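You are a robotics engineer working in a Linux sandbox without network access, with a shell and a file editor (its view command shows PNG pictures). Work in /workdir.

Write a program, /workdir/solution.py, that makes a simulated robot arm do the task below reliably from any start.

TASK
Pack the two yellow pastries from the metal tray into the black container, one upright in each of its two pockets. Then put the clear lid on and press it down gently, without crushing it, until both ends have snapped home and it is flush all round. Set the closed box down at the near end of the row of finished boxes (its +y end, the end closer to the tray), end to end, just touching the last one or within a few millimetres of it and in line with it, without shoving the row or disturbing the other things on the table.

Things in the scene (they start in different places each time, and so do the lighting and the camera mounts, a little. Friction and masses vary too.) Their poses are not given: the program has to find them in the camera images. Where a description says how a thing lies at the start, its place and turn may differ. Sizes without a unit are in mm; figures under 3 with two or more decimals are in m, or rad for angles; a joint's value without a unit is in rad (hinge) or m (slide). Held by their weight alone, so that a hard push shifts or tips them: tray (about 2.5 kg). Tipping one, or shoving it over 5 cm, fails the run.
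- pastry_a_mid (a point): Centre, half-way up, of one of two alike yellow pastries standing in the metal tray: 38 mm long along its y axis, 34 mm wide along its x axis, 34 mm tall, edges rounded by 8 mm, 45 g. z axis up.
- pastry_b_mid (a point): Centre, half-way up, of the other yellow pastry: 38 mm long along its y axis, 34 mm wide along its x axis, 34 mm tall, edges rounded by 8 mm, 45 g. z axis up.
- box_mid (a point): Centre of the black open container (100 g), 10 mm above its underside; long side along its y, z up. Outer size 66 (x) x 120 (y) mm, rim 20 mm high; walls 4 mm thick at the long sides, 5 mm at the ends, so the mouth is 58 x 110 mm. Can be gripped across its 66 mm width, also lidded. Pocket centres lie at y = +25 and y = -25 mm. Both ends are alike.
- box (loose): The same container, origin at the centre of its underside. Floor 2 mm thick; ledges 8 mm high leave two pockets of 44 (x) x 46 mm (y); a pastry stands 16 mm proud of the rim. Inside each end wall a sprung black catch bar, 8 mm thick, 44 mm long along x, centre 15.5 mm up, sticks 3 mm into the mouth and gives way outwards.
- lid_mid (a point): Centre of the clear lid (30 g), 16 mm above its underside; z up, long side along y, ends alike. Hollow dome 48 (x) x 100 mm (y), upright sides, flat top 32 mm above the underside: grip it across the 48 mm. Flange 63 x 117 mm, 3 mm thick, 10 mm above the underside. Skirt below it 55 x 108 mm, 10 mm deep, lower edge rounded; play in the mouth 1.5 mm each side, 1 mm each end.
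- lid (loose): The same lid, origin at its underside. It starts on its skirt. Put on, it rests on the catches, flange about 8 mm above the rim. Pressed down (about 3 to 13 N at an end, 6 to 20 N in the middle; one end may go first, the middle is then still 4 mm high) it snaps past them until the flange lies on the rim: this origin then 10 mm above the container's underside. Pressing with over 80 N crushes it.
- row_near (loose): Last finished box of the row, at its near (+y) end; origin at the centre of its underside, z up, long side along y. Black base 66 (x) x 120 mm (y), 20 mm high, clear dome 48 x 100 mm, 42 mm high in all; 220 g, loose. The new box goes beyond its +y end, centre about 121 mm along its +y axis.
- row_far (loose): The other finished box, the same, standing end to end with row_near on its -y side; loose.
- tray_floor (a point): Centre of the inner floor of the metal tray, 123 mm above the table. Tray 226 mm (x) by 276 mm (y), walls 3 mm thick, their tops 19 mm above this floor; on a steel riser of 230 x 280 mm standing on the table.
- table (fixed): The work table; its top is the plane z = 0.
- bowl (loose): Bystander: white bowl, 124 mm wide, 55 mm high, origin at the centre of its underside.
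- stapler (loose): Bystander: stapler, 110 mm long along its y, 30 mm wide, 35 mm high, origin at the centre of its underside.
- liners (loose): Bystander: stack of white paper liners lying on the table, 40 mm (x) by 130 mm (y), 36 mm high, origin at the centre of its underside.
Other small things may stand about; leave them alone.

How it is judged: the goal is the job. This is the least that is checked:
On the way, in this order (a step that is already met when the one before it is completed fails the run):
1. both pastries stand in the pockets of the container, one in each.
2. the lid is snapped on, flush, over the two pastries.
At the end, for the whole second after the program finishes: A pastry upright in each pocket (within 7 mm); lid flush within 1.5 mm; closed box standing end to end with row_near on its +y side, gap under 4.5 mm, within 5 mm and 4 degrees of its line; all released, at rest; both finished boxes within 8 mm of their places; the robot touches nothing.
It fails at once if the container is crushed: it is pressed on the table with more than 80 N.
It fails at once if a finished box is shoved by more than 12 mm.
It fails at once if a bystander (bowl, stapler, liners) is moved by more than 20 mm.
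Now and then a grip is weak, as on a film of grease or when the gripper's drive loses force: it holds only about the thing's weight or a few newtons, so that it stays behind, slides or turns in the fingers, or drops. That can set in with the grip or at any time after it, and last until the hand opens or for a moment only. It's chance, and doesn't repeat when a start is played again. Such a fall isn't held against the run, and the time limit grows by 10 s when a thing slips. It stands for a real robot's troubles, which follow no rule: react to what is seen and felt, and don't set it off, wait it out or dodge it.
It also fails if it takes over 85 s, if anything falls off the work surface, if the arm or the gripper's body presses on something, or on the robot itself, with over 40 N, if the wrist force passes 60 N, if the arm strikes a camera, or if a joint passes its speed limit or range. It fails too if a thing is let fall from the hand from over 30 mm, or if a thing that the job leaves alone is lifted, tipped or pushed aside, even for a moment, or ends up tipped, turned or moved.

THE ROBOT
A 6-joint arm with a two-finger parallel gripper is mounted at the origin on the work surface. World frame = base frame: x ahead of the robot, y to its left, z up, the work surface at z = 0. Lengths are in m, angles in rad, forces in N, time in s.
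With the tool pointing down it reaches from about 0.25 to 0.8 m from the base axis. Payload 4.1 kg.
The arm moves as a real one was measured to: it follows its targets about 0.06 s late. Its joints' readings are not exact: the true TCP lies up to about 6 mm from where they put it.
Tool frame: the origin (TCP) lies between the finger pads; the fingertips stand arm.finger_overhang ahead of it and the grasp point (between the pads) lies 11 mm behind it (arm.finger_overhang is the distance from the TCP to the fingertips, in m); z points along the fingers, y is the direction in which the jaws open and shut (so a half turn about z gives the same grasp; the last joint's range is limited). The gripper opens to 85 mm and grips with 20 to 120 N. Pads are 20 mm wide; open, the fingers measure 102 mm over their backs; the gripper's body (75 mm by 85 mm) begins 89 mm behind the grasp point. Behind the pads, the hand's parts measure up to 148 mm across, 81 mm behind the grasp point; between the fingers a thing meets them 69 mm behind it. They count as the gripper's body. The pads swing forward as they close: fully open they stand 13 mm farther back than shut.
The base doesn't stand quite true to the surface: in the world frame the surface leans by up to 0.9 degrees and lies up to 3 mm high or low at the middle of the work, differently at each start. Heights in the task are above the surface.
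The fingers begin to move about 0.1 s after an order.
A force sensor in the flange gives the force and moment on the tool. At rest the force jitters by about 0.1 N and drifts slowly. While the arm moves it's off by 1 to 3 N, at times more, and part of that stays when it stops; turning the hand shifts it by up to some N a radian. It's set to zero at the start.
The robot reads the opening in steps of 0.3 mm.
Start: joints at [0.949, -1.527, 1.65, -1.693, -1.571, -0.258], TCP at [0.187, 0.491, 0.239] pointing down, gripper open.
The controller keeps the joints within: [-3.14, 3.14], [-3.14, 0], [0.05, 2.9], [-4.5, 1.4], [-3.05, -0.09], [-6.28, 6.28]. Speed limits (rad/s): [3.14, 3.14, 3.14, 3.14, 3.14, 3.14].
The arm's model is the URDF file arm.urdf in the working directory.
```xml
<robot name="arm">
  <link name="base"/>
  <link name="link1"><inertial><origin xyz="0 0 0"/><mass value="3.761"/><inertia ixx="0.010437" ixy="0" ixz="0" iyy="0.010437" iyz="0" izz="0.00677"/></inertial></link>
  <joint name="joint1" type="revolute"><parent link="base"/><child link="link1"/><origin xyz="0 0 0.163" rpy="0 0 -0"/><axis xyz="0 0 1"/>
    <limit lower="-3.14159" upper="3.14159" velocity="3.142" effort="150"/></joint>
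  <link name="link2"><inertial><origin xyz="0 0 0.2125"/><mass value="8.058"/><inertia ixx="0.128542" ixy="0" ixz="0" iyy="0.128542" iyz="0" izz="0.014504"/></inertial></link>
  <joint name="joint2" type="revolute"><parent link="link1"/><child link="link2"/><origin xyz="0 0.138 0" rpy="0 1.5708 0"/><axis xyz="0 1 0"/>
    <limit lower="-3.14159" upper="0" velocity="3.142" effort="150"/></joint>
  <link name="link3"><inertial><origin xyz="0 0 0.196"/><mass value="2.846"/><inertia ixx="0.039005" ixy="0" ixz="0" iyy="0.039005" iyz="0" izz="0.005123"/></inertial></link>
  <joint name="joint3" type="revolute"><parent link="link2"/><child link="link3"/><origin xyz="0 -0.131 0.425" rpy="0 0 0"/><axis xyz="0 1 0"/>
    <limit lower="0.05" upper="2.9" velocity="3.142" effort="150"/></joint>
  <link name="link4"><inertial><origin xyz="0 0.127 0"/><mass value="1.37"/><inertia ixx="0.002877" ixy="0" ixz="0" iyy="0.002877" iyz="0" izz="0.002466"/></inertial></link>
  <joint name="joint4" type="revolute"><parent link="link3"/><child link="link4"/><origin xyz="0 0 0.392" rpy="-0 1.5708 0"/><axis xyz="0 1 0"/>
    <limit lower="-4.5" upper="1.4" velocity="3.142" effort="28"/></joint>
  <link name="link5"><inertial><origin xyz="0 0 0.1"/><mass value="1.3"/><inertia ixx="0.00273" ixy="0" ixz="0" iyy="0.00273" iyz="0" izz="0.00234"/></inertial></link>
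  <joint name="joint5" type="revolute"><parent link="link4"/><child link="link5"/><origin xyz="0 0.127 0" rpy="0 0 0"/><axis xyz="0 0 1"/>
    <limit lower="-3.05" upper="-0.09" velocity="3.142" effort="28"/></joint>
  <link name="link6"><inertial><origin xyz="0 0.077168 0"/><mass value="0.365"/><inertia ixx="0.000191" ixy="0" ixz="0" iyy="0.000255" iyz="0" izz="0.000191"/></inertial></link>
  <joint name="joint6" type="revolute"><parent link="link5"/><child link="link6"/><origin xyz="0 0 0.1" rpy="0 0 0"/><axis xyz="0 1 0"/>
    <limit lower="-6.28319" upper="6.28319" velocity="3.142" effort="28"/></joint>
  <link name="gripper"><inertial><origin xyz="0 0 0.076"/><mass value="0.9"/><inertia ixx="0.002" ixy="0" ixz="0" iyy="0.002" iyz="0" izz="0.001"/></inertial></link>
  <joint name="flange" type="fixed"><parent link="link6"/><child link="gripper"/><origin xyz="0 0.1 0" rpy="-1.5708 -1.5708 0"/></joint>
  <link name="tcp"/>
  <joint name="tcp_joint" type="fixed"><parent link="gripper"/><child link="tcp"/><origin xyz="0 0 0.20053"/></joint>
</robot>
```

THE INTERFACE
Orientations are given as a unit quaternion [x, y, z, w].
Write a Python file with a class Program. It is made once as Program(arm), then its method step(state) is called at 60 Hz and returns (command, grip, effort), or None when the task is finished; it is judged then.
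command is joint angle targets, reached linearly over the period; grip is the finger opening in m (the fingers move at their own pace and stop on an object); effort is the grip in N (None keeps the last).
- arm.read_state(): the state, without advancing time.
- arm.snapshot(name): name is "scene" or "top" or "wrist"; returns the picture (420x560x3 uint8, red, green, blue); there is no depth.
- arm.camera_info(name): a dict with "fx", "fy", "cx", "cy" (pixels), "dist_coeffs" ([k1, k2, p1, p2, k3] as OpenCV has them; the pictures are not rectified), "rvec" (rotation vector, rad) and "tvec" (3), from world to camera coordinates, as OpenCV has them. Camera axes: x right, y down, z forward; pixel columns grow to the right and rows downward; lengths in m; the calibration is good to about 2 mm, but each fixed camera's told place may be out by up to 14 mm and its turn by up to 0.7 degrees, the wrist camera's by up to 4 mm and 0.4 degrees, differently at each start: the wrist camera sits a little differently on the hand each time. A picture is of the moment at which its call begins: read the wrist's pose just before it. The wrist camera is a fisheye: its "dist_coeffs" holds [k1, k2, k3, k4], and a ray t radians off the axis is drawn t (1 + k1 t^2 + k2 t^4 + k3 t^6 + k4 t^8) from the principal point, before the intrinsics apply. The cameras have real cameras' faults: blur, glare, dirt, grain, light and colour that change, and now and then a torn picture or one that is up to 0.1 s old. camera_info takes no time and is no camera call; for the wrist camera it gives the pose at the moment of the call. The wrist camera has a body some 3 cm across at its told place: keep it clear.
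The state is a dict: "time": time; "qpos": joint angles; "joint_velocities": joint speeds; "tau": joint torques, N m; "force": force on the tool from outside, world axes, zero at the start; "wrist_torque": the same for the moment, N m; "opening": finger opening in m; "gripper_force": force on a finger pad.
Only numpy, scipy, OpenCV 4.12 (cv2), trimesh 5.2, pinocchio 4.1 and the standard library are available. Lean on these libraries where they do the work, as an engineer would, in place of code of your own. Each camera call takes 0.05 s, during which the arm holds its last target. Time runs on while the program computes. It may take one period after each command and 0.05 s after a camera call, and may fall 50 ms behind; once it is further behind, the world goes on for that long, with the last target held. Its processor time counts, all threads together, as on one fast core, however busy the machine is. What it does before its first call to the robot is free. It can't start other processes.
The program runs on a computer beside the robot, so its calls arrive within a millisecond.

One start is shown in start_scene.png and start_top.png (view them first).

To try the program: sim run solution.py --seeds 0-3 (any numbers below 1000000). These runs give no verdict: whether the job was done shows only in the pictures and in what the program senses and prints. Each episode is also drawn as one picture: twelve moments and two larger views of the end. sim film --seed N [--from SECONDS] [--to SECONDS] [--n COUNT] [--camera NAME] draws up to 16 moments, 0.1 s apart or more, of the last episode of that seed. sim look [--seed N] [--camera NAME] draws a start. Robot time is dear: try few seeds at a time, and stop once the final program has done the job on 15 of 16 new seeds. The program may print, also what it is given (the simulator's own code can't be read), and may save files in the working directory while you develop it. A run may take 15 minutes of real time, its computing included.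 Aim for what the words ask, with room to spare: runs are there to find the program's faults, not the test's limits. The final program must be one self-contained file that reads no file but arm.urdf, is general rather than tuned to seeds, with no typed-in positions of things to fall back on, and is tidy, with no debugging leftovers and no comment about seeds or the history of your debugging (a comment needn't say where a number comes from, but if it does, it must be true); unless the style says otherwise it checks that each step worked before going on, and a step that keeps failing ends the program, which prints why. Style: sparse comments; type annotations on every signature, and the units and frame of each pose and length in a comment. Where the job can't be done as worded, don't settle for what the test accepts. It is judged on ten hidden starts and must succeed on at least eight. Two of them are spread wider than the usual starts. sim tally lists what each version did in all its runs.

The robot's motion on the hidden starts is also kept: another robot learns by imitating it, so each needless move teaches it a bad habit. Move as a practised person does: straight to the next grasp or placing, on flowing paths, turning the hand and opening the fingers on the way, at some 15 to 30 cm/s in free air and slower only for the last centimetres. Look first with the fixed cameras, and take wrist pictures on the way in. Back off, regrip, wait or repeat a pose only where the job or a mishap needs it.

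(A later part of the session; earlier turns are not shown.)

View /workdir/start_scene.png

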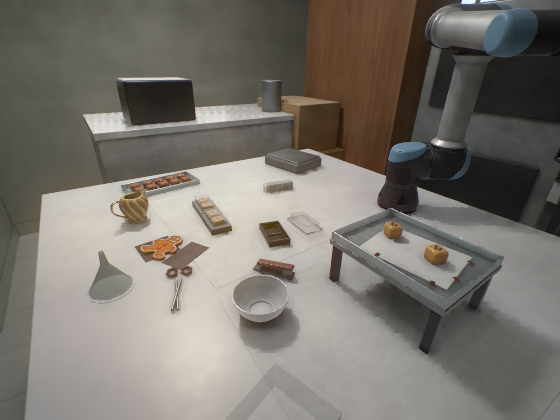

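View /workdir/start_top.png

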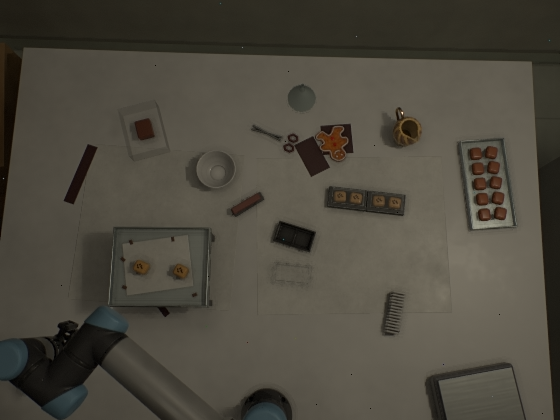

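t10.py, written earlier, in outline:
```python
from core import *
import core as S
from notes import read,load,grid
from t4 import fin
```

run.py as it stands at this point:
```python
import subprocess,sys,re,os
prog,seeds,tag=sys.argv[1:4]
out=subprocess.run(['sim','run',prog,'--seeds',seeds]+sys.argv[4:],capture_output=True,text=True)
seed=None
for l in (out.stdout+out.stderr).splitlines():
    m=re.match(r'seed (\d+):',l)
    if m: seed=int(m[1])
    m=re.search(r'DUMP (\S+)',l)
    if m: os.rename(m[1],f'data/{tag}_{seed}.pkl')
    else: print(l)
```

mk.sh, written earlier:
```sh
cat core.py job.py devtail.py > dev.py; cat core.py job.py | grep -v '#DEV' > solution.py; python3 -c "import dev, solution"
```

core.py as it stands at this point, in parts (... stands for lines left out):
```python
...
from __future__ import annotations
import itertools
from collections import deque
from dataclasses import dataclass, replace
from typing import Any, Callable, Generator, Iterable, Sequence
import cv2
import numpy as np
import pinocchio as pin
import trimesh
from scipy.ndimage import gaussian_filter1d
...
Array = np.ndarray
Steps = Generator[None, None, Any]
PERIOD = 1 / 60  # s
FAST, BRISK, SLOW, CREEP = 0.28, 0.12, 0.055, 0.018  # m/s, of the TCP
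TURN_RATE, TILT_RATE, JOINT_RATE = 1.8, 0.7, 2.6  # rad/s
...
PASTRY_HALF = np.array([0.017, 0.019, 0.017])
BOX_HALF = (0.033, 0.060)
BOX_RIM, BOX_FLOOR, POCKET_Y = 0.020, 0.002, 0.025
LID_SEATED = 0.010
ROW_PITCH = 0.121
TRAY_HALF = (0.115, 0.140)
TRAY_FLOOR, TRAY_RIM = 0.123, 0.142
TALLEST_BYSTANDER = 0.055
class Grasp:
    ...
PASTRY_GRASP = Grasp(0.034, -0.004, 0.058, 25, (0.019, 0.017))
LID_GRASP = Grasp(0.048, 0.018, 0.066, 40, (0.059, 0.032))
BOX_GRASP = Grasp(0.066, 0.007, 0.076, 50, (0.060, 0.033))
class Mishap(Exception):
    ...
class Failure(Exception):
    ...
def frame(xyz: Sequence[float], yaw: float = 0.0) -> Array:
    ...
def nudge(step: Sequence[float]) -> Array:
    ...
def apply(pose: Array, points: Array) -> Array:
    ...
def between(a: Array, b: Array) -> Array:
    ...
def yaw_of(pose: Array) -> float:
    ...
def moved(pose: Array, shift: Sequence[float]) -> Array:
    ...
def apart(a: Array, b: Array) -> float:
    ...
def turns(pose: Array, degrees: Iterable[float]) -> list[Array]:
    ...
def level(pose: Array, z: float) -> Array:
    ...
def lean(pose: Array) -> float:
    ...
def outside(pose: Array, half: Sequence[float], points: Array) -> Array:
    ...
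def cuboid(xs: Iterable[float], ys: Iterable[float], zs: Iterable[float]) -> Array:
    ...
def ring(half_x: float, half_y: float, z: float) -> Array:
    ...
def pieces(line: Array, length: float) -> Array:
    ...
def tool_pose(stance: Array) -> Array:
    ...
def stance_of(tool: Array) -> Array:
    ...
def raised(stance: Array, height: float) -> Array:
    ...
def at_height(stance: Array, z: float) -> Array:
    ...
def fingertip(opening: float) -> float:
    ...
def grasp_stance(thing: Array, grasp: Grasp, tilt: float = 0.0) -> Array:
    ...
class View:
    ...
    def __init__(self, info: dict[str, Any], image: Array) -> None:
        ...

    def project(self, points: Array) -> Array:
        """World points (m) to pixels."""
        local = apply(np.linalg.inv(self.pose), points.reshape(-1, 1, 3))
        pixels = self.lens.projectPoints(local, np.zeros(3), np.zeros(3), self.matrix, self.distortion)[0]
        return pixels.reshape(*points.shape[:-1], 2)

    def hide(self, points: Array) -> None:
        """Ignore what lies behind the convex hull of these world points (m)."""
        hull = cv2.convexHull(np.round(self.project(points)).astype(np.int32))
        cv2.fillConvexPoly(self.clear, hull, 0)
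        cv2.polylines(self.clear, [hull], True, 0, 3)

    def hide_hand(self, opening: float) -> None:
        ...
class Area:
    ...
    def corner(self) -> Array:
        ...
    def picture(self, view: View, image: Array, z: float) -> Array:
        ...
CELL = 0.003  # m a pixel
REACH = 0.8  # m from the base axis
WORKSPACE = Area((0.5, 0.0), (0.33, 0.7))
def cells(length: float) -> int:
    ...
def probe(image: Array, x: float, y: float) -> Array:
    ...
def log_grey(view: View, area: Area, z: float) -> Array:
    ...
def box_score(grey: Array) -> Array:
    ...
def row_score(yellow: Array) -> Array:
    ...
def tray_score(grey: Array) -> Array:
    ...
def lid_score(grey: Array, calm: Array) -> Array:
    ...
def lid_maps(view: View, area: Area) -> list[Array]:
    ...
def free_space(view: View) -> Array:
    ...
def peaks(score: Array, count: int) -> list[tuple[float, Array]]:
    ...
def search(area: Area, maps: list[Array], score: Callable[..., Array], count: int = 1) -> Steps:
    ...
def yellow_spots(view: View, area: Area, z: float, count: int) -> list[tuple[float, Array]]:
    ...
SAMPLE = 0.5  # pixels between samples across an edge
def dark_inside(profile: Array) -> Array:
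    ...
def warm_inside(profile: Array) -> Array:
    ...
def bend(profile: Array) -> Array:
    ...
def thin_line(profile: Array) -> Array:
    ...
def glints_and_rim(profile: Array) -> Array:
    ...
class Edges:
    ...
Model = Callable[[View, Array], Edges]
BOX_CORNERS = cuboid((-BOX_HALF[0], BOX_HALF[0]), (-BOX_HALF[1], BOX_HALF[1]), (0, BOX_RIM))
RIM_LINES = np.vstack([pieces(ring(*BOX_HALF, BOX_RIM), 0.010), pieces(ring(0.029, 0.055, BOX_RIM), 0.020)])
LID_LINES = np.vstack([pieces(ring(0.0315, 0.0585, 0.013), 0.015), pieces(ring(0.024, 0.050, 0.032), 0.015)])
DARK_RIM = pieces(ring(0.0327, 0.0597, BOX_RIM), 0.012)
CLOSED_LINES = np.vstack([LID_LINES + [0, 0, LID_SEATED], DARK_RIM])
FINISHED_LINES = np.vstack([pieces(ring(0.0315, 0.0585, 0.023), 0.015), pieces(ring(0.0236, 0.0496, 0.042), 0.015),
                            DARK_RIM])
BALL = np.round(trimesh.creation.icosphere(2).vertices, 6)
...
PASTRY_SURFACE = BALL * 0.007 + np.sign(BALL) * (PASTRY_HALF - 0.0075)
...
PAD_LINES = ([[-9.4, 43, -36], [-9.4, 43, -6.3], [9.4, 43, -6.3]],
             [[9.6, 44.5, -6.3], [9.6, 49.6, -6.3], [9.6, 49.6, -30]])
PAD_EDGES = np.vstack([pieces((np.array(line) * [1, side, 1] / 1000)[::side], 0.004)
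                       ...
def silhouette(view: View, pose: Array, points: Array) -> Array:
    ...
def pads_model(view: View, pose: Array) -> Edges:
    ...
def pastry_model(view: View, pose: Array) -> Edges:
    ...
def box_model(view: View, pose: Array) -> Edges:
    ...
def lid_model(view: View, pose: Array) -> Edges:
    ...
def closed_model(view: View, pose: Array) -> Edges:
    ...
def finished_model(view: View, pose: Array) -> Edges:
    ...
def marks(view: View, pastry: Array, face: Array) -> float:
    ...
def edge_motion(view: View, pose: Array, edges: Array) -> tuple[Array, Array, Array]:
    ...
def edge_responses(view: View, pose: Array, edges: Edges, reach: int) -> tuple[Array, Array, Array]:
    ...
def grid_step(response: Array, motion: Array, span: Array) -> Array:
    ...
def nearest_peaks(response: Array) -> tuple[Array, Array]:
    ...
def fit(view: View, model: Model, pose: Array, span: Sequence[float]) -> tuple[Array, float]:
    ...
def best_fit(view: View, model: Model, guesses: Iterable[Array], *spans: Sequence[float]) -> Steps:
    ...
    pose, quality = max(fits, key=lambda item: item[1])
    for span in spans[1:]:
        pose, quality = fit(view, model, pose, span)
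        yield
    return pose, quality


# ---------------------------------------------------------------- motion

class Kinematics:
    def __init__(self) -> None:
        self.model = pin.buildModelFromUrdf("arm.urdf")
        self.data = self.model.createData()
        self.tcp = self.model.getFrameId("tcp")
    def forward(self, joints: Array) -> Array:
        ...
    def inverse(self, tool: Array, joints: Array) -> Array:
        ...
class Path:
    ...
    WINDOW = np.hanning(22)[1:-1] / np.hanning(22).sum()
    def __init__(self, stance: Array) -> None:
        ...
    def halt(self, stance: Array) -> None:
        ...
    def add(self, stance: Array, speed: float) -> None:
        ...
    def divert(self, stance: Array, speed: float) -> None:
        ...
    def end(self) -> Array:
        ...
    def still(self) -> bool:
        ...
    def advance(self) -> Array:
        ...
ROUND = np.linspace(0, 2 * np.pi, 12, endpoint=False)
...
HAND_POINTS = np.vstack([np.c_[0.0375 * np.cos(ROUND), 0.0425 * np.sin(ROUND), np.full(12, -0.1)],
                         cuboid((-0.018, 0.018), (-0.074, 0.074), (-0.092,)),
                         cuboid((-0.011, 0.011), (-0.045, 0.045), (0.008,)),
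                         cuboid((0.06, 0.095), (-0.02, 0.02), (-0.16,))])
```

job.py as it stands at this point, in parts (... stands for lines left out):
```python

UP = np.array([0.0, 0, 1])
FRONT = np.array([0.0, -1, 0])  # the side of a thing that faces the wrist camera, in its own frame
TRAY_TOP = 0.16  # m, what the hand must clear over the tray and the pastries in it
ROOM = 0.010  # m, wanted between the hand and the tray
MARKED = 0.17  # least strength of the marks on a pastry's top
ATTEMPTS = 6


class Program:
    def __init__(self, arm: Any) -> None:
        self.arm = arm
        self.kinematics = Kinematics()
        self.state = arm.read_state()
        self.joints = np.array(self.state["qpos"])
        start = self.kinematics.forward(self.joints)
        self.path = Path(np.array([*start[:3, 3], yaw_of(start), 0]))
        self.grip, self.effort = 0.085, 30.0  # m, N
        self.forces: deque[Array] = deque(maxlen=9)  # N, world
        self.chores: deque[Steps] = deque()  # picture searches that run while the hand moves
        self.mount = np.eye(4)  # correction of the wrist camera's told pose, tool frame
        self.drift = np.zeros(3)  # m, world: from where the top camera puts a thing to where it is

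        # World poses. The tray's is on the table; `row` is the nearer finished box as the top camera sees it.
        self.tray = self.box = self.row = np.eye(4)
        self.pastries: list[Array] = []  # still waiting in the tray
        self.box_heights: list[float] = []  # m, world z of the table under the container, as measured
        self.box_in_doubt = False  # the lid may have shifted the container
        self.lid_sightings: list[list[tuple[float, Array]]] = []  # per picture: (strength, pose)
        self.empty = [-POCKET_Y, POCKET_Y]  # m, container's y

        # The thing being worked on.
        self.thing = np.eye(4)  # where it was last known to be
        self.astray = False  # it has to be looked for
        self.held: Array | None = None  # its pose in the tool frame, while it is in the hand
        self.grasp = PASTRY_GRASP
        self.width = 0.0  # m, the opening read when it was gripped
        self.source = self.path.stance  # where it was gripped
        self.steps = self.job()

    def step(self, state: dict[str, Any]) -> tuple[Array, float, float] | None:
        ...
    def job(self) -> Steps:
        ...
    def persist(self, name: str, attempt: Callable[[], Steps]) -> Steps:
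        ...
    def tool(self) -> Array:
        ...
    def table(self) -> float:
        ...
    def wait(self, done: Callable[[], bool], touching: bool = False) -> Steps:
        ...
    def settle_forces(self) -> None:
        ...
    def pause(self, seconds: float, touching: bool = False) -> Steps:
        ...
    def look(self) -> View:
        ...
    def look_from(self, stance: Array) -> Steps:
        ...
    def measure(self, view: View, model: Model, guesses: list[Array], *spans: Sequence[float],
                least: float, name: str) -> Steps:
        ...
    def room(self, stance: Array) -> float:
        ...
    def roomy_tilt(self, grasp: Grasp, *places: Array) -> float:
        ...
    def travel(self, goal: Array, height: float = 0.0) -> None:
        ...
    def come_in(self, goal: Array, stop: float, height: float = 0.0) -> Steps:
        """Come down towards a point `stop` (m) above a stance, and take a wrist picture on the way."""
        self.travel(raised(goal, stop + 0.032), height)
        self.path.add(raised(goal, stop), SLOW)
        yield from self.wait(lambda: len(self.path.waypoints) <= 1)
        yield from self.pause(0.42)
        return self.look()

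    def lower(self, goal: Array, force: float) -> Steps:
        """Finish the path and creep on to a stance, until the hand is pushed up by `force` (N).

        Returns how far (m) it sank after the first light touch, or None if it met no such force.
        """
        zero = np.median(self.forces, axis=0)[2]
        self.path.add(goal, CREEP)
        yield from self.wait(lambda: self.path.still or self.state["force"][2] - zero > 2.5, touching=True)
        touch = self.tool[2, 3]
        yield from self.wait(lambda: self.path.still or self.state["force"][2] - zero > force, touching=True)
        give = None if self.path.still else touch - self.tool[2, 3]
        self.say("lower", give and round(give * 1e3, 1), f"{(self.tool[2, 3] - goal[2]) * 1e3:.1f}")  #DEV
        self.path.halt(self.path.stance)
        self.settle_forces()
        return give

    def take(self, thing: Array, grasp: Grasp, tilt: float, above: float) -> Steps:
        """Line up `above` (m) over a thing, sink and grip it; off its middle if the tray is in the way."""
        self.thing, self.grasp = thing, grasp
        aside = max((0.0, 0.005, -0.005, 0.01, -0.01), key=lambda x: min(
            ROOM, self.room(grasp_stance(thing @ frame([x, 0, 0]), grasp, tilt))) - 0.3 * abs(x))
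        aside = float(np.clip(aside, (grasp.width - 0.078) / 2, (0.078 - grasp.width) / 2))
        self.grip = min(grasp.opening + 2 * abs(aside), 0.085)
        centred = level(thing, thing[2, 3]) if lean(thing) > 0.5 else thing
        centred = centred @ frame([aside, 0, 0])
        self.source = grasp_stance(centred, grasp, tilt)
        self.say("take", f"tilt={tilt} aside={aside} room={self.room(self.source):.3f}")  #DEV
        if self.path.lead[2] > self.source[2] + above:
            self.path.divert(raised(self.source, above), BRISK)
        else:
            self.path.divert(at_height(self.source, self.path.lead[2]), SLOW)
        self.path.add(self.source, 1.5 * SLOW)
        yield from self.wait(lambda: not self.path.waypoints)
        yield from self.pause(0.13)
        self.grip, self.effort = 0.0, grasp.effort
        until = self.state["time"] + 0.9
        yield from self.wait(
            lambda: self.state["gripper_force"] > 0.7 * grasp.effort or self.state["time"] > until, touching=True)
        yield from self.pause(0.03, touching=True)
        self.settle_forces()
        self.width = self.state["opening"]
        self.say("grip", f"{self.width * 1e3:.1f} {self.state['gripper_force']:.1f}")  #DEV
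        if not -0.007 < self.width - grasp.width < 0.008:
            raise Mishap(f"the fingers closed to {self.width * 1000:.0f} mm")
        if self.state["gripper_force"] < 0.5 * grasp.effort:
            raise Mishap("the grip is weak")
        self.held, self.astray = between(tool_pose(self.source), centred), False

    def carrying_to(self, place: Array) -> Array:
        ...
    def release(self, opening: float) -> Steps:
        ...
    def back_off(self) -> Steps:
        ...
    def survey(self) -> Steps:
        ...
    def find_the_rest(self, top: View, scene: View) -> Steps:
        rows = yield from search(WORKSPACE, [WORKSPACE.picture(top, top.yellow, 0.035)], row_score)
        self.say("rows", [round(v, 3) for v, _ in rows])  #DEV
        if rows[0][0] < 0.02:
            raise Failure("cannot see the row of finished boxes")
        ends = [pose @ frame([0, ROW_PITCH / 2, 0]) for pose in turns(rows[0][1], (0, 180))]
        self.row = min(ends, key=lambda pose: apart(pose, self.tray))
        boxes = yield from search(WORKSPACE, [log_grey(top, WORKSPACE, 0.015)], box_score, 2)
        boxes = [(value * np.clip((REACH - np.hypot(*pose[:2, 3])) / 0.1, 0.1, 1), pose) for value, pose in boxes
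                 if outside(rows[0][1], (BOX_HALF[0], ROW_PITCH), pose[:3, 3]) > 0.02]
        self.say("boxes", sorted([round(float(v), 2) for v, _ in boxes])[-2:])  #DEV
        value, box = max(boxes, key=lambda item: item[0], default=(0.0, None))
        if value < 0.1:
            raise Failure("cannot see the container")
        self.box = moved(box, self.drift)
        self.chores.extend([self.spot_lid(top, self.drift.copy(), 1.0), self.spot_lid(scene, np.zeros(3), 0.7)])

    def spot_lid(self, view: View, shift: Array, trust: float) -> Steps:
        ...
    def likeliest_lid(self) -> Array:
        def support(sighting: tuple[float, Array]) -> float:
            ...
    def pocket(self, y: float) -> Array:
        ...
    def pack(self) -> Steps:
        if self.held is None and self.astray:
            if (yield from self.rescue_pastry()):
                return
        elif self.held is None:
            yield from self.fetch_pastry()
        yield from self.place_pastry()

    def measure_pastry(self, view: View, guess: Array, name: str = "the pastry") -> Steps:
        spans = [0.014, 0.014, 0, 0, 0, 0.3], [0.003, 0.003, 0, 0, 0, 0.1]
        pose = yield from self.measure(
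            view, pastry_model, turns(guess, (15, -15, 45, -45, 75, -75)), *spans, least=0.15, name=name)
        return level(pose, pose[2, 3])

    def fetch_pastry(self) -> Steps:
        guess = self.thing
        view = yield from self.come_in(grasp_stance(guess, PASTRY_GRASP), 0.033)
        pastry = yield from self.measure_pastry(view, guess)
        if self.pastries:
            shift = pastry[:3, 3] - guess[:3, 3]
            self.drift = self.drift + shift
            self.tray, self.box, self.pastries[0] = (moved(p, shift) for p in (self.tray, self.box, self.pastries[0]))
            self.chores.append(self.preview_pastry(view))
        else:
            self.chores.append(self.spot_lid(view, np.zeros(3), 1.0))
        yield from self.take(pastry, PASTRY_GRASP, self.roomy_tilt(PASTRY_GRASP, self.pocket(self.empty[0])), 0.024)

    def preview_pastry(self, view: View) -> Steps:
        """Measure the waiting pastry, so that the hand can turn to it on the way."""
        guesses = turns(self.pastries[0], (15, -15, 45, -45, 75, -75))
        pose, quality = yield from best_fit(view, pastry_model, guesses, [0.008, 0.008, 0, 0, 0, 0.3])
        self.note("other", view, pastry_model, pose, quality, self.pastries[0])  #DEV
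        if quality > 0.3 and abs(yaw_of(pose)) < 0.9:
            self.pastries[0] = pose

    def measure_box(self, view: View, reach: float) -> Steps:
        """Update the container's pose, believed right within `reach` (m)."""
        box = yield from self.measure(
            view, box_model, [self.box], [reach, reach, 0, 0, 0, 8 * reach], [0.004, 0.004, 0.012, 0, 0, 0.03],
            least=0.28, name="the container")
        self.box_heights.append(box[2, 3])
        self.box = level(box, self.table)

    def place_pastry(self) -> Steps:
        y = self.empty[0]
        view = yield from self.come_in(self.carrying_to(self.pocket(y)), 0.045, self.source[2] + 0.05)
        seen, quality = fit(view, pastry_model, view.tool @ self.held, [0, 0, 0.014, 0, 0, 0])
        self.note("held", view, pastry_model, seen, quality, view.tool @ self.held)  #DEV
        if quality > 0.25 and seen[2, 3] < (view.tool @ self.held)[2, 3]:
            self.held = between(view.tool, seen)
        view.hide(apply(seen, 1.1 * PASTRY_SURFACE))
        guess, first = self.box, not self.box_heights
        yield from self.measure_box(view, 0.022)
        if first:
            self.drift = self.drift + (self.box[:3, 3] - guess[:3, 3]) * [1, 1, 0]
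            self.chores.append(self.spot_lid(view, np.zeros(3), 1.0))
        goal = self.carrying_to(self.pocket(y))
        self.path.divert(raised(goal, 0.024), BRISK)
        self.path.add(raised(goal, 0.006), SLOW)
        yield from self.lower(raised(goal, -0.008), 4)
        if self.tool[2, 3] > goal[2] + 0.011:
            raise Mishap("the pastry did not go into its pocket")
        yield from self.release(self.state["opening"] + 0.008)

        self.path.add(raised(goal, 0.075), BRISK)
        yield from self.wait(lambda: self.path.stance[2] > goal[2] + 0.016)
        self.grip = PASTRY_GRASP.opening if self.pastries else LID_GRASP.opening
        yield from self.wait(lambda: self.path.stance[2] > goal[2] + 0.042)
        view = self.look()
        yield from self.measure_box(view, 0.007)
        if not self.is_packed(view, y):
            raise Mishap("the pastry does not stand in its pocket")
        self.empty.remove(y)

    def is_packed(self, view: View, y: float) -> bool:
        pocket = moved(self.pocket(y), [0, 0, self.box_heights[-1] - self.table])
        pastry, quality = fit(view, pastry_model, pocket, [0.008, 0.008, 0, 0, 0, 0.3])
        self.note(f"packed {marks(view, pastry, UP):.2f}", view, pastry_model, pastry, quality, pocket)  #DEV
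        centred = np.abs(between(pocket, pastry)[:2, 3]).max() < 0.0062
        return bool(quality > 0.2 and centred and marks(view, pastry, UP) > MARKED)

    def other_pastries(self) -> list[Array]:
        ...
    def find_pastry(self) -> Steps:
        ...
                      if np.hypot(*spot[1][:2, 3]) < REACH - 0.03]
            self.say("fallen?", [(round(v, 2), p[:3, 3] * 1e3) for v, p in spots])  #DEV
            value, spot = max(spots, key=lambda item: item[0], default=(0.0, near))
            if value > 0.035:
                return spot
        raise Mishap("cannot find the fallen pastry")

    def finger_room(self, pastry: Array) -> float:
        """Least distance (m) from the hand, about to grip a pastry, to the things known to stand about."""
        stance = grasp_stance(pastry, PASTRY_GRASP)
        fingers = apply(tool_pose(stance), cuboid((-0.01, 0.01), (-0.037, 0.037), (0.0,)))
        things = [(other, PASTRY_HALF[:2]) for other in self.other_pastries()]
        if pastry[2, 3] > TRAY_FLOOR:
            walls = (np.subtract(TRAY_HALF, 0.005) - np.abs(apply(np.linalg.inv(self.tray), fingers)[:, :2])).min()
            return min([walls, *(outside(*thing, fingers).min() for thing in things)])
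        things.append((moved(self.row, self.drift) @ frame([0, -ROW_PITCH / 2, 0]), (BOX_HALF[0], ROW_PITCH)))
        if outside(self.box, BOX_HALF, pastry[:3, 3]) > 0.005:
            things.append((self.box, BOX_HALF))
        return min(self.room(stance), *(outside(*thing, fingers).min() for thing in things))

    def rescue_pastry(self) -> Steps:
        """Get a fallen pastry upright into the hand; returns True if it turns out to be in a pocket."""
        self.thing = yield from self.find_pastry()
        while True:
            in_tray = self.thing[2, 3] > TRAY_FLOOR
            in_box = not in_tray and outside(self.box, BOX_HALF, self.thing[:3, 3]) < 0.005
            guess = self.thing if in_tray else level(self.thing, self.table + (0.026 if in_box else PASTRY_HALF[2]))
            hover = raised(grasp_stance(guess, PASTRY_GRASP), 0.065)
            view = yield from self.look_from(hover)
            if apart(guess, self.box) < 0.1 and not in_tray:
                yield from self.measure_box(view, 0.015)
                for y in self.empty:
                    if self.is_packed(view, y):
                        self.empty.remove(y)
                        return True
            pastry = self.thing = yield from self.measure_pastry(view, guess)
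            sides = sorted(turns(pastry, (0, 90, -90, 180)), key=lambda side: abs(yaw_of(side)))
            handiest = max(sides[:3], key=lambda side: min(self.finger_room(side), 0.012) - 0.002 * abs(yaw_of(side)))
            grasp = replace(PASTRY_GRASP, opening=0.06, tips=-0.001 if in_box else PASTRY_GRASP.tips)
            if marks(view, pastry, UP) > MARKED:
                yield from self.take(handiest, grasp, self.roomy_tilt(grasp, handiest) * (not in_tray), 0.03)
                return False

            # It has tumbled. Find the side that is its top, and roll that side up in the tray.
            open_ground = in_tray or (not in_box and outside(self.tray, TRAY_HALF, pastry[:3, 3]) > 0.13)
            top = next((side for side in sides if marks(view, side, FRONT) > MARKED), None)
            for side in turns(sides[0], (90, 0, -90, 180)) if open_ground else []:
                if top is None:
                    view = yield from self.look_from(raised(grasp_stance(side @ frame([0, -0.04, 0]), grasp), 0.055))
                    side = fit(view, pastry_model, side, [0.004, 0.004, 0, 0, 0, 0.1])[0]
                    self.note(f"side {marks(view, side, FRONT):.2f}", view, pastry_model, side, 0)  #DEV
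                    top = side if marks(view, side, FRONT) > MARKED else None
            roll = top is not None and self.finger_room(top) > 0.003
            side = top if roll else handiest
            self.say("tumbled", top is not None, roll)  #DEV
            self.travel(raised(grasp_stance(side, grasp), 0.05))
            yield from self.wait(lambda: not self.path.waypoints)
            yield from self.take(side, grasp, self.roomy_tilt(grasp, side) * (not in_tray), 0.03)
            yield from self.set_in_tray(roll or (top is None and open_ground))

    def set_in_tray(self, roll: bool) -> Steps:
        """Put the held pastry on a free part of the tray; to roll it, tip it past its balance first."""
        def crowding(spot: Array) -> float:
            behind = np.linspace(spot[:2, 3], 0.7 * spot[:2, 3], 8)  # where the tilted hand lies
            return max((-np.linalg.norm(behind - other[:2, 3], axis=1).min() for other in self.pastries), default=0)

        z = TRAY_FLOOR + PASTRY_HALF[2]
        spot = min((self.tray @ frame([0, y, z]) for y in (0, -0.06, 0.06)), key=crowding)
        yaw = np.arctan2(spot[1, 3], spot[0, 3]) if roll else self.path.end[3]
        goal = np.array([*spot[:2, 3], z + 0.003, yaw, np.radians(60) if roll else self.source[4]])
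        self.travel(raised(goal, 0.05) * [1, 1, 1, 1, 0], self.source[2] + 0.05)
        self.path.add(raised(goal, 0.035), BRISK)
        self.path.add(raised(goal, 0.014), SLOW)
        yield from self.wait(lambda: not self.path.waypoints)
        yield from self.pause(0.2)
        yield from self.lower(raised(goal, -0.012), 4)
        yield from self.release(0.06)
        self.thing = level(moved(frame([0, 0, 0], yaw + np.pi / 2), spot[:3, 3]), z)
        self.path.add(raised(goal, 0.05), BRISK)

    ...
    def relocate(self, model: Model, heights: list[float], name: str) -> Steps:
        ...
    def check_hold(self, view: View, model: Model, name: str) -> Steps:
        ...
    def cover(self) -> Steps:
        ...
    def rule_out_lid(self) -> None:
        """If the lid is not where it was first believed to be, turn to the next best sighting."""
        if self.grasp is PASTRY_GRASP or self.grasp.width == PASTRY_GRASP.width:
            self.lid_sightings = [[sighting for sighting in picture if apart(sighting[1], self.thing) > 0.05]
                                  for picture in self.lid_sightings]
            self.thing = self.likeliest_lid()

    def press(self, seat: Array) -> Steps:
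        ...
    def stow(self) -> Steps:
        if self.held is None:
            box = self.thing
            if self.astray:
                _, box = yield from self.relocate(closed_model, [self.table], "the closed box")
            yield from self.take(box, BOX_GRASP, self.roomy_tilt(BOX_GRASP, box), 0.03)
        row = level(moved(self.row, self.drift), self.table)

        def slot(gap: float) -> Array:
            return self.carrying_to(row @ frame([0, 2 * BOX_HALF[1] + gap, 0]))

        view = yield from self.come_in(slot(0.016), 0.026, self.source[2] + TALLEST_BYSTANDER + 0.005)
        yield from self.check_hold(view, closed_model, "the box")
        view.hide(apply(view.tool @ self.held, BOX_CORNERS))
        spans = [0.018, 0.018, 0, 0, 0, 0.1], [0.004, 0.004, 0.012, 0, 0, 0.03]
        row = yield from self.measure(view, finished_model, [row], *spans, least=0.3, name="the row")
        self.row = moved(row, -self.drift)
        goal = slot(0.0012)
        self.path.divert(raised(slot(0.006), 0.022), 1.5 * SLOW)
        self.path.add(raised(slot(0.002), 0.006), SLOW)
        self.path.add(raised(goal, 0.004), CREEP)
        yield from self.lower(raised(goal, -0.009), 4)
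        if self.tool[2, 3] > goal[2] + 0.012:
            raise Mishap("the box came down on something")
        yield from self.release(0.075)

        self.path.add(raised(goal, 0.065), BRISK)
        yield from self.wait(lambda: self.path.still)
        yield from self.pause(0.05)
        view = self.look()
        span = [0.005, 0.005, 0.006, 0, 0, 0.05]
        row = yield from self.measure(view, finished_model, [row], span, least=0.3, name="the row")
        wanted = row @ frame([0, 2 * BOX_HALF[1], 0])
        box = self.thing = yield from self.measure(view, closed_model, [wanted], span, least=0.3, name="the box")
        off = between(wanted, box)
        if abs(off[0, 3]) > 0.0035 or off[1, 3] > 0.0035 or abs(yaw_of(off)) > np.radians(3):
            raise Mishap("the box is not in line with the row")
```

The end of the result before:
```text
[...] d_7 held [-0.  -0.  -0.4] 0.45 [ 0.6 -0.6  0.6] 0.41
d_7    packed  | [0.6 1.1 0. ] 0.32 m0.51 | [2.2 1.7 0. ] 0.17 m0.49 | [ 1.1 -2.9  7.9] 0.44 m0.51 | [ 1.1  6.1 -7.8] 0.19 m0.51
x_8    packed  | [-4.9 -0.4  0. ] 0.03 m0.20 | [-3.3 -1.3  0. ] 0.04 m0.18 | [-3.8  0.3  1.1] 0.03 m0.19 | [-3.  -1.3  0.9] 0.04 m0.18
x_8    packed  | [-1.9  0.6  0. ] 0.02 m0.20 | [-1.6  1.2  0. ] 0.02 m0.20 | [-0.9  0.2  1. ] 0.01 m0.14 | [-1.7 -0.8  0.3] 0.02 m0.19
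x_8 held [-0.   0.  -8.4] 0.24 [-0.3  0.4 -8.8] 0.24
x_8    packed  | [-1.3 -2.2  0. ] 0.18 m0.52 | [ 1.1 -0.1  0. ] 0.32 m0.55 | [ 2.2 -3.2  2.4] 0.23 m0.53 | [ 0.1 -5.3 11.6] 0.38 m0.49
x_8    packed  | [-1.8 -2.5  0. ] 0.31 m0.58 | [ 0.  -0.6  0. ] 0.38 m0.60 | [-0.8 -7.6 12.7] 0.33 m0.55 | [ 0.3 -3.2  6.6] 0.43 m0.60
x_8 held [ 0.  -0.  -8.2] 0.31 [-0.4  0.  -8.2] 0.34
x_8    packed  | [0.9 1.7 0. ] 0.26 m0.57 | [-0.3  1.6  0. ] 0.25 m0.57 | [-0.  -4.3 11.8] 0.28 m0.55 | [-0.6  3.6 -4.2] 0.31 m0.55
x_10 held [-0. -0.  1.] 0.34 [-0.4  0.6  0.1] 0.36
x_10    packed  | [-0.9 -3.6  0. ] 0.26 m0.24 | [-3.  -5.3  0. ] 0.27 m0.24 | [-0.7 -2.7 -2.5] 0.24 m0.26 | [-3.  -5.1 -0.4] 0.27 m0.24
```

```bash
cd /workdir && cat > ed2.py <<'EOF'
c=open('core.py').read(); j=open('job.py').read()
def R(s,a,b):
    assert s.count(a)==1,(s.count(a),a)
    return s.replace(a,b)
c=R(c,'''    def hide(self, points''','''    def slide(self, pose: Array, z: float) -> Array:
        """The pose moved along the line of sight to height z (m)."""
        sight = pose[:3, 3] - self.pose[:3, 3]
        return moved(pose, sight * (z - pose[2, 3]) / sight[2])

    def hide(self, points''')
open('core.py','w').write(c)
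j=R(j,'''        self.lid_sightings: list''','''        self.free_space = np.ones((1, 1))  # m to the nearest thing, over the workspace
        self.knocks: list[Array] = []  # tool poses at which the fingers came down on something
        self.lid_sightings: list''')
j=R(j,'''        self.box = moved(box, self.drift)
''','''        self.box = moved(box, self.drift)
        self.free_space = free_space(top)
''')
j=R(j,'''        self.path.add(self.source, 1.5 * SLOW)
        yield from self.wait(lambda: not self.path.waypoints)
        yield from self.pause(0.13)
        self.grip, self.effort = 0.0, grasp.effort
        until = self.state["time"] + 0.9
        yield from self.wait(
            lambda: self.state["gripper_force"] > 0.7 * grasp.effort or self.state["time"] > until, touching=True)
        yield from self.pause(0.03, touching=True)
''','''        if self.astray:
            yield from self.wait(lambda: not self.path.waypoints)
            yield from self.pause(0.25)
            if (yield from self.lower(self.source, 5, 1.6 * CREEP)) is not None:
                self.knocks.append(self.tool)
                raise Mishap("the fingers came down on something")
        else:
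            self.path.add(self.source, 1.5 * SLOW)
            yield from self.wait(lambda: not self.path.waypoints)
            yield from self.pause(0.13)
        self.grip, self.effort = 0.0, grasp.effort
        until, zero = self.state["time"] + 0.9, self.state["force"]
        yield from self.wait(lambda: self.state["gripper_force"] > 0.7 * grasp.effort or self.state["time"] > until
                             or np.linalg.norm(np.subtract(self.state["force"], zero)) > 30, touching=True)
        if np.linalg.norm(np.subtract(self.state["force"], zero)) > 30:
            self.grip = grasp.opening
            raise Mishap("the fingers caught on something")
        yield from self.pause(0.03, touching=True)
''')
j=R(j,'''    def lower(self, goal: Array, force: float) -> Steps:''','''    def lower(self, goal: Array, force: float, speed: float = CREEP) -> Steps:''')
j=R(j,'''self.path.add(goal, CREEP)
        yield from self.wait(lambda: self.path.still or self.state["force"][2] - zero > 2.5''','''self.path.add(goal, speed)
        yield from self.wait(lambda: self.path.still or self.state["force"][2] - zero > 2.5''')
j=R(j,'''    def measure_pastry(self, view: View, guess: Array, name: str = "the pastry") -> Steps:
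        spans = [0.014, 0.014, 0, 0, 0, 0.3], [0.003, 0.003, 0, 0, 0, 0.1]
        pose = yield from self.measure(
            view, pastry_model, turns(guess, (15, -15, 45, -45, 75, -75)), *spans, least=0.15, name=name)
        return level(pose, pose[2, 3])
''','''    def measure_pastry(self, view: View, guess: Array) -> Steps:
        pose, quality = yield from fit_pastry(view, guess, 0.014)
        self.note("the pastry", view, pastry_model, pose, quality, guess)  #DEV
        if quality < 0.15:
            raise Mishap("cannot make out the pastry")
        return pose
''')
j=R(j,'''            shift = pastry[:3, 3] - guess[:3, 3]
            self.drift = self.drift + shift
            self.tray, self.box, self.pastries[0] = (moved(p, shift) for p in (self.tray, self.box, self.pastries[0]))
''','''            shift = pastry[:3, 3] - guess[:3, 3]
            self.pastries[0] = moved(self.pastries[0], shift)
            shift[2] = 0
            self.drift, self.tray, self.box = self.drift + shift, moved(self.tray, shift), moved(self.box, shift)
''')
j=R(j,'''        guesses = turns(self.pastries[0], (15, -15, 45, -45, 75, -75))
        pose, quality = yield from best_fit(view, pastry_model, guesses, [0.008, 0.008, 0, 0, 0, 0.3])
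''','''        pose, quality = yield from fit_pastry(view, self.pastries[0], 0.008)
''')
j=R(j,"            self.pastries[0] = pose\n","            self.pastries[0] = view.slide(pose, self.pastries[0][2, 3])\n")
j=R(j,"if quality > 0.25 and seen[2, 3] < (view.tool @ self.held)[2, 3]:","if quality > 0.2 and seen[2, 3] < (view.tool @ self.held)[2, 3] - 0.002:")
j=R(j,"yield from self.release(self.state[\"opening\"] + 0.008)\n","yield from self.release(POCKET_OPENING)\n")
j=R(j,"ATTEMPTS = 6","POCKET_OPENING = 0.0395  # m, the most at which the fingers' backs fit in the container's mouth\nATTEMPTS = 6")
j=R(j,'''        pastry, quality = fit(view, pastry_model, pocket, [0.008, 0.008, 0, 0, 0, 0.3])
''','''        # Against the black container a pastry looks a little larger, as if nearer.
        guesses = turns(view.slide(pocket, pocket[2, 3] + 0.008), (0, 90))
        pastry, quality = max((fit(view, pastry_model, guess, [0.008, 0.008, 0.004, 0, 0, 0.3]) for guess in guesses),
                              key=lambda item: item[1])
        pastry = view.slide(pastry, pocket[2, 3])
''')
a=j.index("    def finger_room"); b=j.index("    def set_in_tray")
j=j[:a]+'''    def finger_room(self, pastry: Array) -> float:
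        """Least distance (m) from the hand, about to grip a pastry, to the things that stand about."""
        stance = grasp_stance(pastry, PASTRY_GRASP)
        tool = tool_pose(stance)
        if any(apart(knock, tool) < 0.015 and abs(knock[:3, 1] @ tool[:3, 1]) > 0.7 for knock in self.knocks):
            return -0.01
        fingers = apply(tool, cuboid((-0.01, 0, 0.01), (-0.035, 0.035), (0.0,)))
        rooms = [outside(other, PASTRY_HALF[:2], fingers).min() for other in self.other_pastries()]
        if pastry[2, 3] > TRAY_FLOOR:
            rooms.append((np.subtract(TRAY_HALF, 0.005) - np.abs(apply(np.linalg.inv(self.tray), fingers)[:, :2])).min())
        elif outside(self.box, BOX_HALF, pastry[:3, 3]) > 0.005:
            pixels = ((fingers[None, :, :2] - self.drift[:2] - WORKSPACE.corner) / CELL).astype(np.float32)
            free = cv2.remap(self.free_space, pixels, None, cv2.INTER_LINEAR, borderMode=cv2.BORDER_REPLICATE)
            rooms += [free.min(), outside(self.box, BOX_HALF, fingers).min(), self.room(stance)]
        return float(min(rooms, default=1.0))

    def rescue_pastry(self) -> Steps:
        """Get a fallen pastry upright into the hand; returns True if it turns out to be in a pocket."""
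        self.thing = yield from self.find_pastry()
        for _ in range(ATTEMPTS):
            in_tray = self.thing[2, 3] > TRAY_FLOOR
            in_box = not in_tray and outside(self.box, BOX_HALF, self.thing[:3, 3]) < 0.005
            guess = self.thing if in_tray else level(self.thing, self.table + (0.026 if in_box else PASTRY_HALF[2]))
            guess = min(turns(guess, (0, 90, -90, 180)), key=lambda side: abs(yaw_of(side)))
            view = yield from self.look_from(raised(grasp_stance(guess, PASTRY_GRASP), 0.065))
            if apart(guess, self.box) < 0.1 and not in_tray:
                yield from self.measure_box(view, 0.015 if self.box_heights else 0.022)
                for y in self.empty:
                    if self.is_packed(view, y):
                        self.empty.remove(y)
                        return True
            pastry = yield from self.measure_pastry(view, guess)
            pastry = self.thing = view.slide(pastry, guess[2, 3]) if in_box else pastry
            sides = sorted(turns(pastry, (0, 90, -90, 180)), key=lambda side: abs(yaw_of(side)))
            handiest = max(sides[:3], key=lambda side: min(self.finger_room(side), 0.012)
                           - 0.001 * abs(yaw_of(side)) + 0.003 * abs(between(pastry, side)[0, 0]))
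            grasp = replace(PASTRY_GRASP, opening=0.054, tips=0.0 if in_box else PASTRY_GRASP.tips)
            if marks(view, pastry, UP) > MARKED:
                yield from self.take(handiest, grasp, self.roomy_tilt(grasp, handiest) * (not in_tray), 0.035)
                return False

            # It has tumbled. Find the side that is its top, and roll that side up in the tray.
            open_ground = in_tray or (not in_box and outside(self.tray, TRAY_HALF, pastry[:3, 3]) > 0.13)
            top = next((side for side in sides if marks(view, side, FRONT) > MARKED), None)
            onward = -90 if yaw_of(sides[0]) > 0 else 90
            for side in turns(sides[0], (0, -onward, onward, 2 * onward)) if open_ground else []:
                if top is None and not in_sight(view, side, FRONT):
                    view = yield from self.look_from(raised(grasp_stance(side @ frame([0, -0.04, 0]), grasp), 0.055))
                    side = fit(view, pastry_model, side, [0.004, 0.004, 0, 0, 0, 0.1])[0]
                    self.note(f"side {marks(view, side, FRONT):.2f}", view, pastry_model, side, 0)  #DEV
                    top = side if marks(view, side, FRONT) > MARKED else None
            roll = top is not None and self.finger_room(top) > 0.003
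            side = top if roll else handiest
            self.say("tumbled", top is not None, roll)  #DEV
            self.travel(raised(grasp_stance(side, grasp), 0.05))
            yield from self.wait(lambda: not self.path.waypoints)
            yield from self.take(side, grasp, self.roomy_tilt(grasp, side) * (not in_tray), 0.035)
            yield from self.set_in_tray(roll or (top is None and open_ground))
        raise Mishap("the pastry will not stand upright")

'''+j[b:]
j=j.replace("if top is None and not in_sight(view, side, FRONT):","if top is None:")
j=R(j,'''        if self.grasp is PASTRY_GRASP or self.grasp.width == PASTRY_GRASP.width:''','''        if self.grasp.width != LID_GRASP.width:''')
open('job.py','w').write(j)
c=R(c,'''# ---------------------------------------------------------------- motion''','''def fit_pastry(view: View, guess: Array, reach: float) -> Steps:
    """Pose and quality of a pastry within `reach` (m) of a guess, at any yaw."""
    rough, _ = yield from best_fit(view, pastry_model, turns(guess, (0, 30, -30)), [reach, reach, 0, 0, 0, 0.3])
    pose, quality = yield from best_fit(view, pastry_model, turns(rough, (0, 90)), [0.005, 0.005, 0.012, 0, 0, 0.2])
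    return level(pose, pose[2, 3]), quality


# ---------------------------------------------------------------- motion''')
open('core.py','w').write(c)
EOF
python3 ed2.py && sh mk.sh && cat > t17.py <<'EOF'
from t10 import *
import time
for f in [f'd_{i}' for i in range(8)]+['x_8','x_9','x_10']:
    for n in read(f,'note'):
        if n[0] in('the pastry','other'):
            v=load(n);t=time.process_time();T,q=fin(fit_pastry(v,n[9],.014));t=time.process_time()-t
            print(f,n[0],T[:3,3]*1e3,f'{np.degrees(yaw_of(T)):.1f} q={q:.2f} | old',n[7][:3,3]*1e3,f'{np.degrees(yaw_of(n[7])):.1f} {n[8]:.2f}  m={marks(v,T,np.array([0,0,1.])):.2f} {t*1e3:.0f}ms')
EOF
python3 t17.py
```

```text
d_0 the pastry [403.8 460.9 144.3] -19.4 q=0.60 | old [403.5 463.  140. ] -18.9 0.47  m=0.43 34ms
d_0 other [438.5 359.9 139.8] 22.1 q=0.64 | old [439.  359.1 140. ] 22.0 0.50  m=0.57 32ms
d_0 the pastry [438.6 360.3 141.4] 22.2 q=0.61 | old [438.2 361.1 140. ] 22.3 0.51  m=0.40 31ms
d_1 the pastry [410.  467.8 142.1] 23.5 q=0.60 | old [410.3 468.9 140. ] 22.3 0.45  m=0.45 34ms
d_1 other [430.6 373.1 137.2] 16.7 q=0.65 | old [430.8 373.  140. ] 14.4 0.66  m=0.53 30ms
d_1 the pastry [431.  372.8 137.2] 16.1 q=0.61 | old [431.4 371.9 140. ] 17.6 0.40  m=0.45 34ms
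d_2 the pastry [361.  423.8 139.3] -16.4 q=0.54 | old [360.7 423.6 140. ] -14.5 0.42  m=0.38 35ms
d_2 other [389.8 321.  134.6] -22.0 q=0.64 | old [390.5 320.6 140. ] -21.9 0.40  m=0.53 31ms
d_2 the pastry [360.8 423.4 139.8] -14.0 q=0.56 | old [360.6 423.5 140. ] -12.3 0.46  m=0.40 32ms
d_2 the pastry [389.9 322.1 135.8] -22.1 q=0.50 | old [389.4 320.6 140. ] -21.4 0.38  m=0.32 33ms
d_3 the pastry [583.8 333.9 135.8] -3.1 q=0.66 | old [583.9 333.  140. ] -0.9 0.37  m=0.56 31ms
d_3 other [531.5 239.  135.7] -24.3 q=0.63 | old [532.1 239.7 140. ] -30.9 0.29  m=0.63 28ms
d_3 the pastry [530.9 238.  136. ] -23.5 q=0.66 | old [530.5 236.4 140. ] -18.8 0.32  m=0.58 29ms
d_4 the pastry [435.5 487.8 139.2] 6.0 q=0.63 | old [435.5 487.7 140. ] 6.6 0.44  m=0.57 35ms
d_4 other [431.4 374.6 133.9] -10.6 q=0.66 | old [431.  373.8 140. ] -10.7 0.44  m=0.61 31ms
d_4 the pastry [431.5 375.7 136.3] -10.9 q=0.64 | old [431.3 374.6 140. ] -13.3 0.42  m=0.60 34ms
d_5 the pastry [571.2 379.6 140.9] -16.6 q=0.66 | old [571.  380.3 140. ] -14.4 0.51  m=0.47 36ms
d_5 other [567.1 256.2 134.8] -27.9 q=0.69 | old [566.4 254.4 140. ] -28.2 0.41  m=0.65 34ms
d_5 the pastry [567.7 257.8 136. ] -27.6 q=0.66 | old [567.2 256.4 140. ] -27.7 0.37  m=0.58 33ms
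d_6 the pastry [594.3 346.3 140.2] 5.8 q=0.61 | old [594.2 346.8 140. ] 6.3 0.50  m=0.56 35ms
d_6 other [591.  250.9 136.6] -24.3 q=0.64 | old [591.1 251.  140. ] -25.3 0.62  m=0.56 32ms
d_6 the pastry [590.9 250.9 138.1] -24.4 q=0.61 | old [590.8 250.4 140. ] -23.6 0.41  m=0.56 35ms
d_7 the pastry [565.3 286.7 145. ] -27.7 q=0.59 | old [564.8 289.2 140. ] -27.0 0.47  m=0.48 35ms
d_7 other [504.9 206.6 138.6] 2.5 q=0.54 | old [504.8 206.6 140. ] 1.5 0.59  m=0.57 34ms
d_7 the pastry [504.7 206.6 139.8] 3.1 q=0.64 | old [504.7 206.8 140. ] 2.5 0.46  m=0.49 34ms
x_8 the pastry [454.6 353.  138.3] -12.6 q=0.53 | old [454.7 353.1 140. ] -10.9 0.53  m=0.59 35ms
x_8 other [508.7 245.1 135.1] -7.0 q=0.61 | old [510.6 244.2 140. ] 88.0 0.38  m=0.55 33ms
x_8 the pastry [597.8 105.1  21.5] 12.0 q=0.49 | old [597.7 107.3  17. ] 12.6 0.36  m=0.00 32ms
x_8 the pastry [476.4 369.9 142.7] 12.7 q=0.50 | old [476.1 371.3 140. ] 12.1 0.36  m=0.00 32ms
x_8 the pastry [477.6 372.  137.9] -51.5 q=0.53 | old [477.5 371.8 140. ] -50.5 0.57  m=0.63 32ms
x_8 the pastry [509.1 244.5 135.7] -6.3 q=0.59 | old [509. 243. 140.] -8.0 0.38  m=0.60 34ms
x_9 the pastry [517.6 320.9 132.4] -31.3 q=0.51 | old [515.5 322.8 140. ] 53.6 0.26  m=0.34 33ms
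x_9 other [554.9 222.4 132. ] 18.4 q=0.55 | old [557.3 222.9 140. ] -71.8 0.28  m=0.38 32ms
x_9 the pastry [567.8   9.   14.4] -57.9 q=0.62 | old [568.2   8.5  17. ] -63.1 0.35  m=0.01 31ms
x_9 the pastry [567.8   8.7  15. ] -58.2 q=0.62 | old [568.2   8.2  17. ] -63.8 0.37  m=0.01 31ms
x_9 the pastry [567.7   8.8  14.8] -57.8 q=0.62 | old [568.2   8.3  17. ] -62.3 0.36  m=0.01 32ms
x_10 the pastry [442.2 477.3 139.7] -8.6 q=0.58 | old [442.2 477.3 140. ] -8.8 0.56  m=0.57 35ms
x_10 other [448.4 347.  138.4] 20.6 q=0.55 | old [448.6 346.6 140. ] 22.0 0.45  m=0.60 33ms
x_10 the pastry [406.3 151.7  20.4] 42.8 q=0.61 | old [406.3 153.4  17. ] 42.8 0.43  m=0.00 32ms
x_10 the pastry [445.4 481.7 142.3] 43.2 q=0.65 | old [444.5 482.7 140. ] 42.9 0.51  m=0.00 31ms
x_10 the pastry [435.3 471.5 141.7] 47.2 q=0.63 | old [435.9 472.2 140. ] -132.8 0.57  m=0.63 31ms
x_10 the pastry [449.3 354.5 148.9] -70.6 q=0.21 | old [451.5 350.8 140. ] 2.2 0.17  m=0.23 32ms
x_10 the pastry [435.8 402.1 141. ] -3.5 q=0.21 | old [443.1 399.1 140. ] -45.7 0.09  m=0.09 31ms
x_10 the pastry [444.9 359.9 141.8] -83.6 q=0.18 | old [452.2 358.5 140. ] -40.3 0.07  m=0.10 32ms
x_10 the pastry [444.8 392.1 149.5] 86.4 q=0.22 | old [451.2 394.7 140. ] -42.9 0.14  m=0.10 32ms
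x_10 the pastry [441.5 354.  140.3] -2.6 q=0.20 | old [450.7 343.7 140. ] 69.2 0.11  m=0.07 31ms
x_10 the pastry [443.1 388.2 142.1] 85.5 q=0.22 | old [448.2 388.7 140. ] -42.4 0.13  m=0.11 32ms
```

```bash
cd /workdir && cat > ed3.py <<'EOF'
j=open('job.py').read(); d=open('devtail.py').read()
def R(s,a,b):
    assert s.count(a)==1,(s.count(a),a)
    return s.replace(a,b)
j=R(j,'''        if quality < 0.15:
            raise Mishap("cannot make out the pastry")''','''        if quality < 0.25:
            raise Mishap("cannot make out the pastry")''')
j=R(j,'''        self.box_heights.append(box[2, 3])
''','''        if not self.box_heights:
            self.drift[:2] += box[:2, 3] - self.box[:2, 3]
        self.box_heights.append(box[2, 3])
''')
j=R(j,'''        guess, first = self.box, not self.box_heights
        yield from self.measure_box(view, 0.022)
        if first:
            self.drift = self.drift + (self.box[:3, 3] - guess[:3, 3]) * [1, 1, 0]
''','''        yield from self.measure_box(view, 0.022)
        if self.pastries:
''')
open('job.py','w').write(j)
a=d.index("    grips=0")
d=d[:a]+'''    was=False;t0=0;until=0;key=None;plan=eval(open('drop.txt').read())
    def drop(s,st,r):
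        now=s.held is not None
        if now and not s.was: s.t0=st['time'];s.key={.034:'p%d'%(3-len(s.empty)),.048:'lid',.066:'box'}[s.grasp.width]
        s.was=now
        if now and s.key in s.plan and st['time']>s.t0+s.plan[s.key]:
            s.plan.pop(s.key);s.until=st['time']+.2;s.wide=st['opening']+.005;s.say('TEST DROP at',s.tool[:3,3]*1e3)
        return (r[0],s.wide,r[2]) if st['time']<s.until else r
'''
open('devtail.py','w').write(d)
EOF
python3 ed3.py && sh mk.sh && echo "{'p2':0.35,'lid':0.7,'box':0.6}" > drop.txt && python3 run.py dev.py 11 x
```

```text
seed 11: ran (47.07 s)
  peaks (forces smoothed over 0.04 s; joint_speed as a share of its limit): {'wrist_N': 18.45, 'joint_speed': 0.5}
  printed:
    0.00 pads [187.8 486.4 237.6] 68.9 q=0.59 [-3.6  2.4  1.6] [ 0.  -0.   0.3]
    0.00 spots [(0.36, array([410., 497.])), (0.33, array([365., 398.]))]
    1.40 rows [0.096, 0.033, 0.032, 0.03]
    2.00 boxes [0.04, 0.48]
    2.32 the pastry [380.3 407.5 127.9] -15.7 q=0.60 [  4.8  -4.  -12.1] [  0.   -0.  -15.7]
    2.32 take tilt=0.0 aside=0.0 room=0.000
    2.75 lid? False [(3, [410, -482]), (2, [383, -462]), (2, [410, -435])]
    3.27 grip 32.5 26.3
    3.37 lid? False [(10, [408, -248]), (2, [175, -405]), (0, [614, 389])]
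    3.47 other [427.1 507.2 130.8] -73.7 q=0.17 [1.9 0.7 2.9] [  0.   -0.  -73.7]
    5.77 held [486.7 -86.1  83.9] -20.0 q=0.24 [-0.   0.   0.4] [ 0. -0. -0.]
    5.85 the container [492.2 -70.   -5.8] -20.1 q=0.40 [-0.3 -8.2 -5.8] [ 0.  -0.  -0.1]
    6.50 lid? True [(35, [405, -245]), (0, [417, -225]), (0, [339, -236])]
    7.15 lower 0.0 5.4
    7.92 the container [492.6 -69.7  -7.4] -20.3 q=0.47 [ 0.3  0.5 -1.5] [ 0.  -0.  -0.1]
    7.92 packed 0.58 [482.9 -93.8  11.6] -16.0 q=0.40 [-0.8 -1.   0. ] [0.  0.  4.2]
    10.77 the pastry [427.5 509.2 129.1] 6.2 q=0.60 [2.2 2.7 1.2] [0.  0.  6.2]
    10.77 take tilt=0.0 aside=0.0 room=0.000
    11.37 lid? True []
    11.62 grip 32.5 26.8
    11.98 TEST DROP at [427.7 507.2 173.4]
    While packing a pastry: it slipped in the fingers.
    13.67 fallen? [(0.12, array([413.1, 450.3, 140. ])), (0.0, array([665.1, 195.3,  13.4])), (0.0, array([671.1, 339.3,  13.4])), (0.0, array([485.1, 261.3,  13.4]))]
    14.45 the pastry [411.4 450.9 130.3] -10.0 q=0.60 [-1.7  0.5 -9.7] [  0.  -0. -10.]
    14.45 take tilt=0.0 aside=0.0 room=0.000
    16.48 lower None 0.4
    16.78 grip 32.5 27.3
    19.30 held [501.3 -46.3  75.7] -20.3 q=0.36 [ 0.   0.  -0.7] [-0.  0. -0.]
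    19.38 the container [492.2 -70.   -5.9] -20.1 q=0.50 [-0.3 -0.4  0.7] [0.  0.  0.2]
    20.47 lower 0.0 8.1
    21.20 the container [492.4 -70.1  -6.6] -20.2 q=0.47 [ 0.2 -0.1 -0.6] [ 0.  -0.  -0.2]
    21.20 packed 0.58 [501.2 -47.2  12.4] -21.5 q=0.28 [ 0.3 -0.4 -0. ] [ 0.  -0.  -1.3]
    22.60 the lid [ 404.4 -247.8   -4.3] -22.5 q=0.35 [-0.2 -3.   2. ] [0.  0.  0.3]
    22.60 take tilt=0.0 aside=0.0 room=0.495
    While putting the lid on: the fingers caught on something.
    25.53 flat [ 400.1 -258.    -4.5] -22.3 q=0.38
    25.88 the lid [ 406.1 -246.1   -3.5] -22.2 q=0.55 [ 1.1 -0.3  2.7] [ 0.1 -6.9  0. ]
    25.88 take tilt=0.0 aside=0.0 room=0.494
    27.87 lower None 0.4
    While putting the lid on: the fingers caught on something.
    30.27 flat [ 406.7 -246.3   -3.7] -22.2 q=0.47
    30.27 take tilt=0.0 aside=0.0 room=0.494
    32.27 lower None 0.4
    While putting the lid on: the fingers caught on something.
    34.67 flat [ 406.8 -245.6   -5.7] -22.0 q=0.46
    34.67 take tilt=0.0 aside=0.0 room=0.494
    36.68 lower None 0.4
    While putting the lid on: the fingers caught on something.
    39.08 flat [ 406.6 -245.7   -5.6] -21.9 q=0.49
    39.08 take tilt=0.0 aside=0.0 room=0.494
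    41.08 lower None 0.4
    While putting the lid on: the fingers caught on something.
    43.48 flat [ 406.2 -246.2   -5. ] -22.0 q=0.46
    43.48 take tilt=0.0 aside=0.0 room=0.494
    45.48 lower None 0.4
    While putting the lid on: the fingers caught on something.
    Stopped: putting the lid on keeps failing: the fingers caught on something.
seed 11 drawn, picture: /workdir/pics/film_38_11.png
1 run
```

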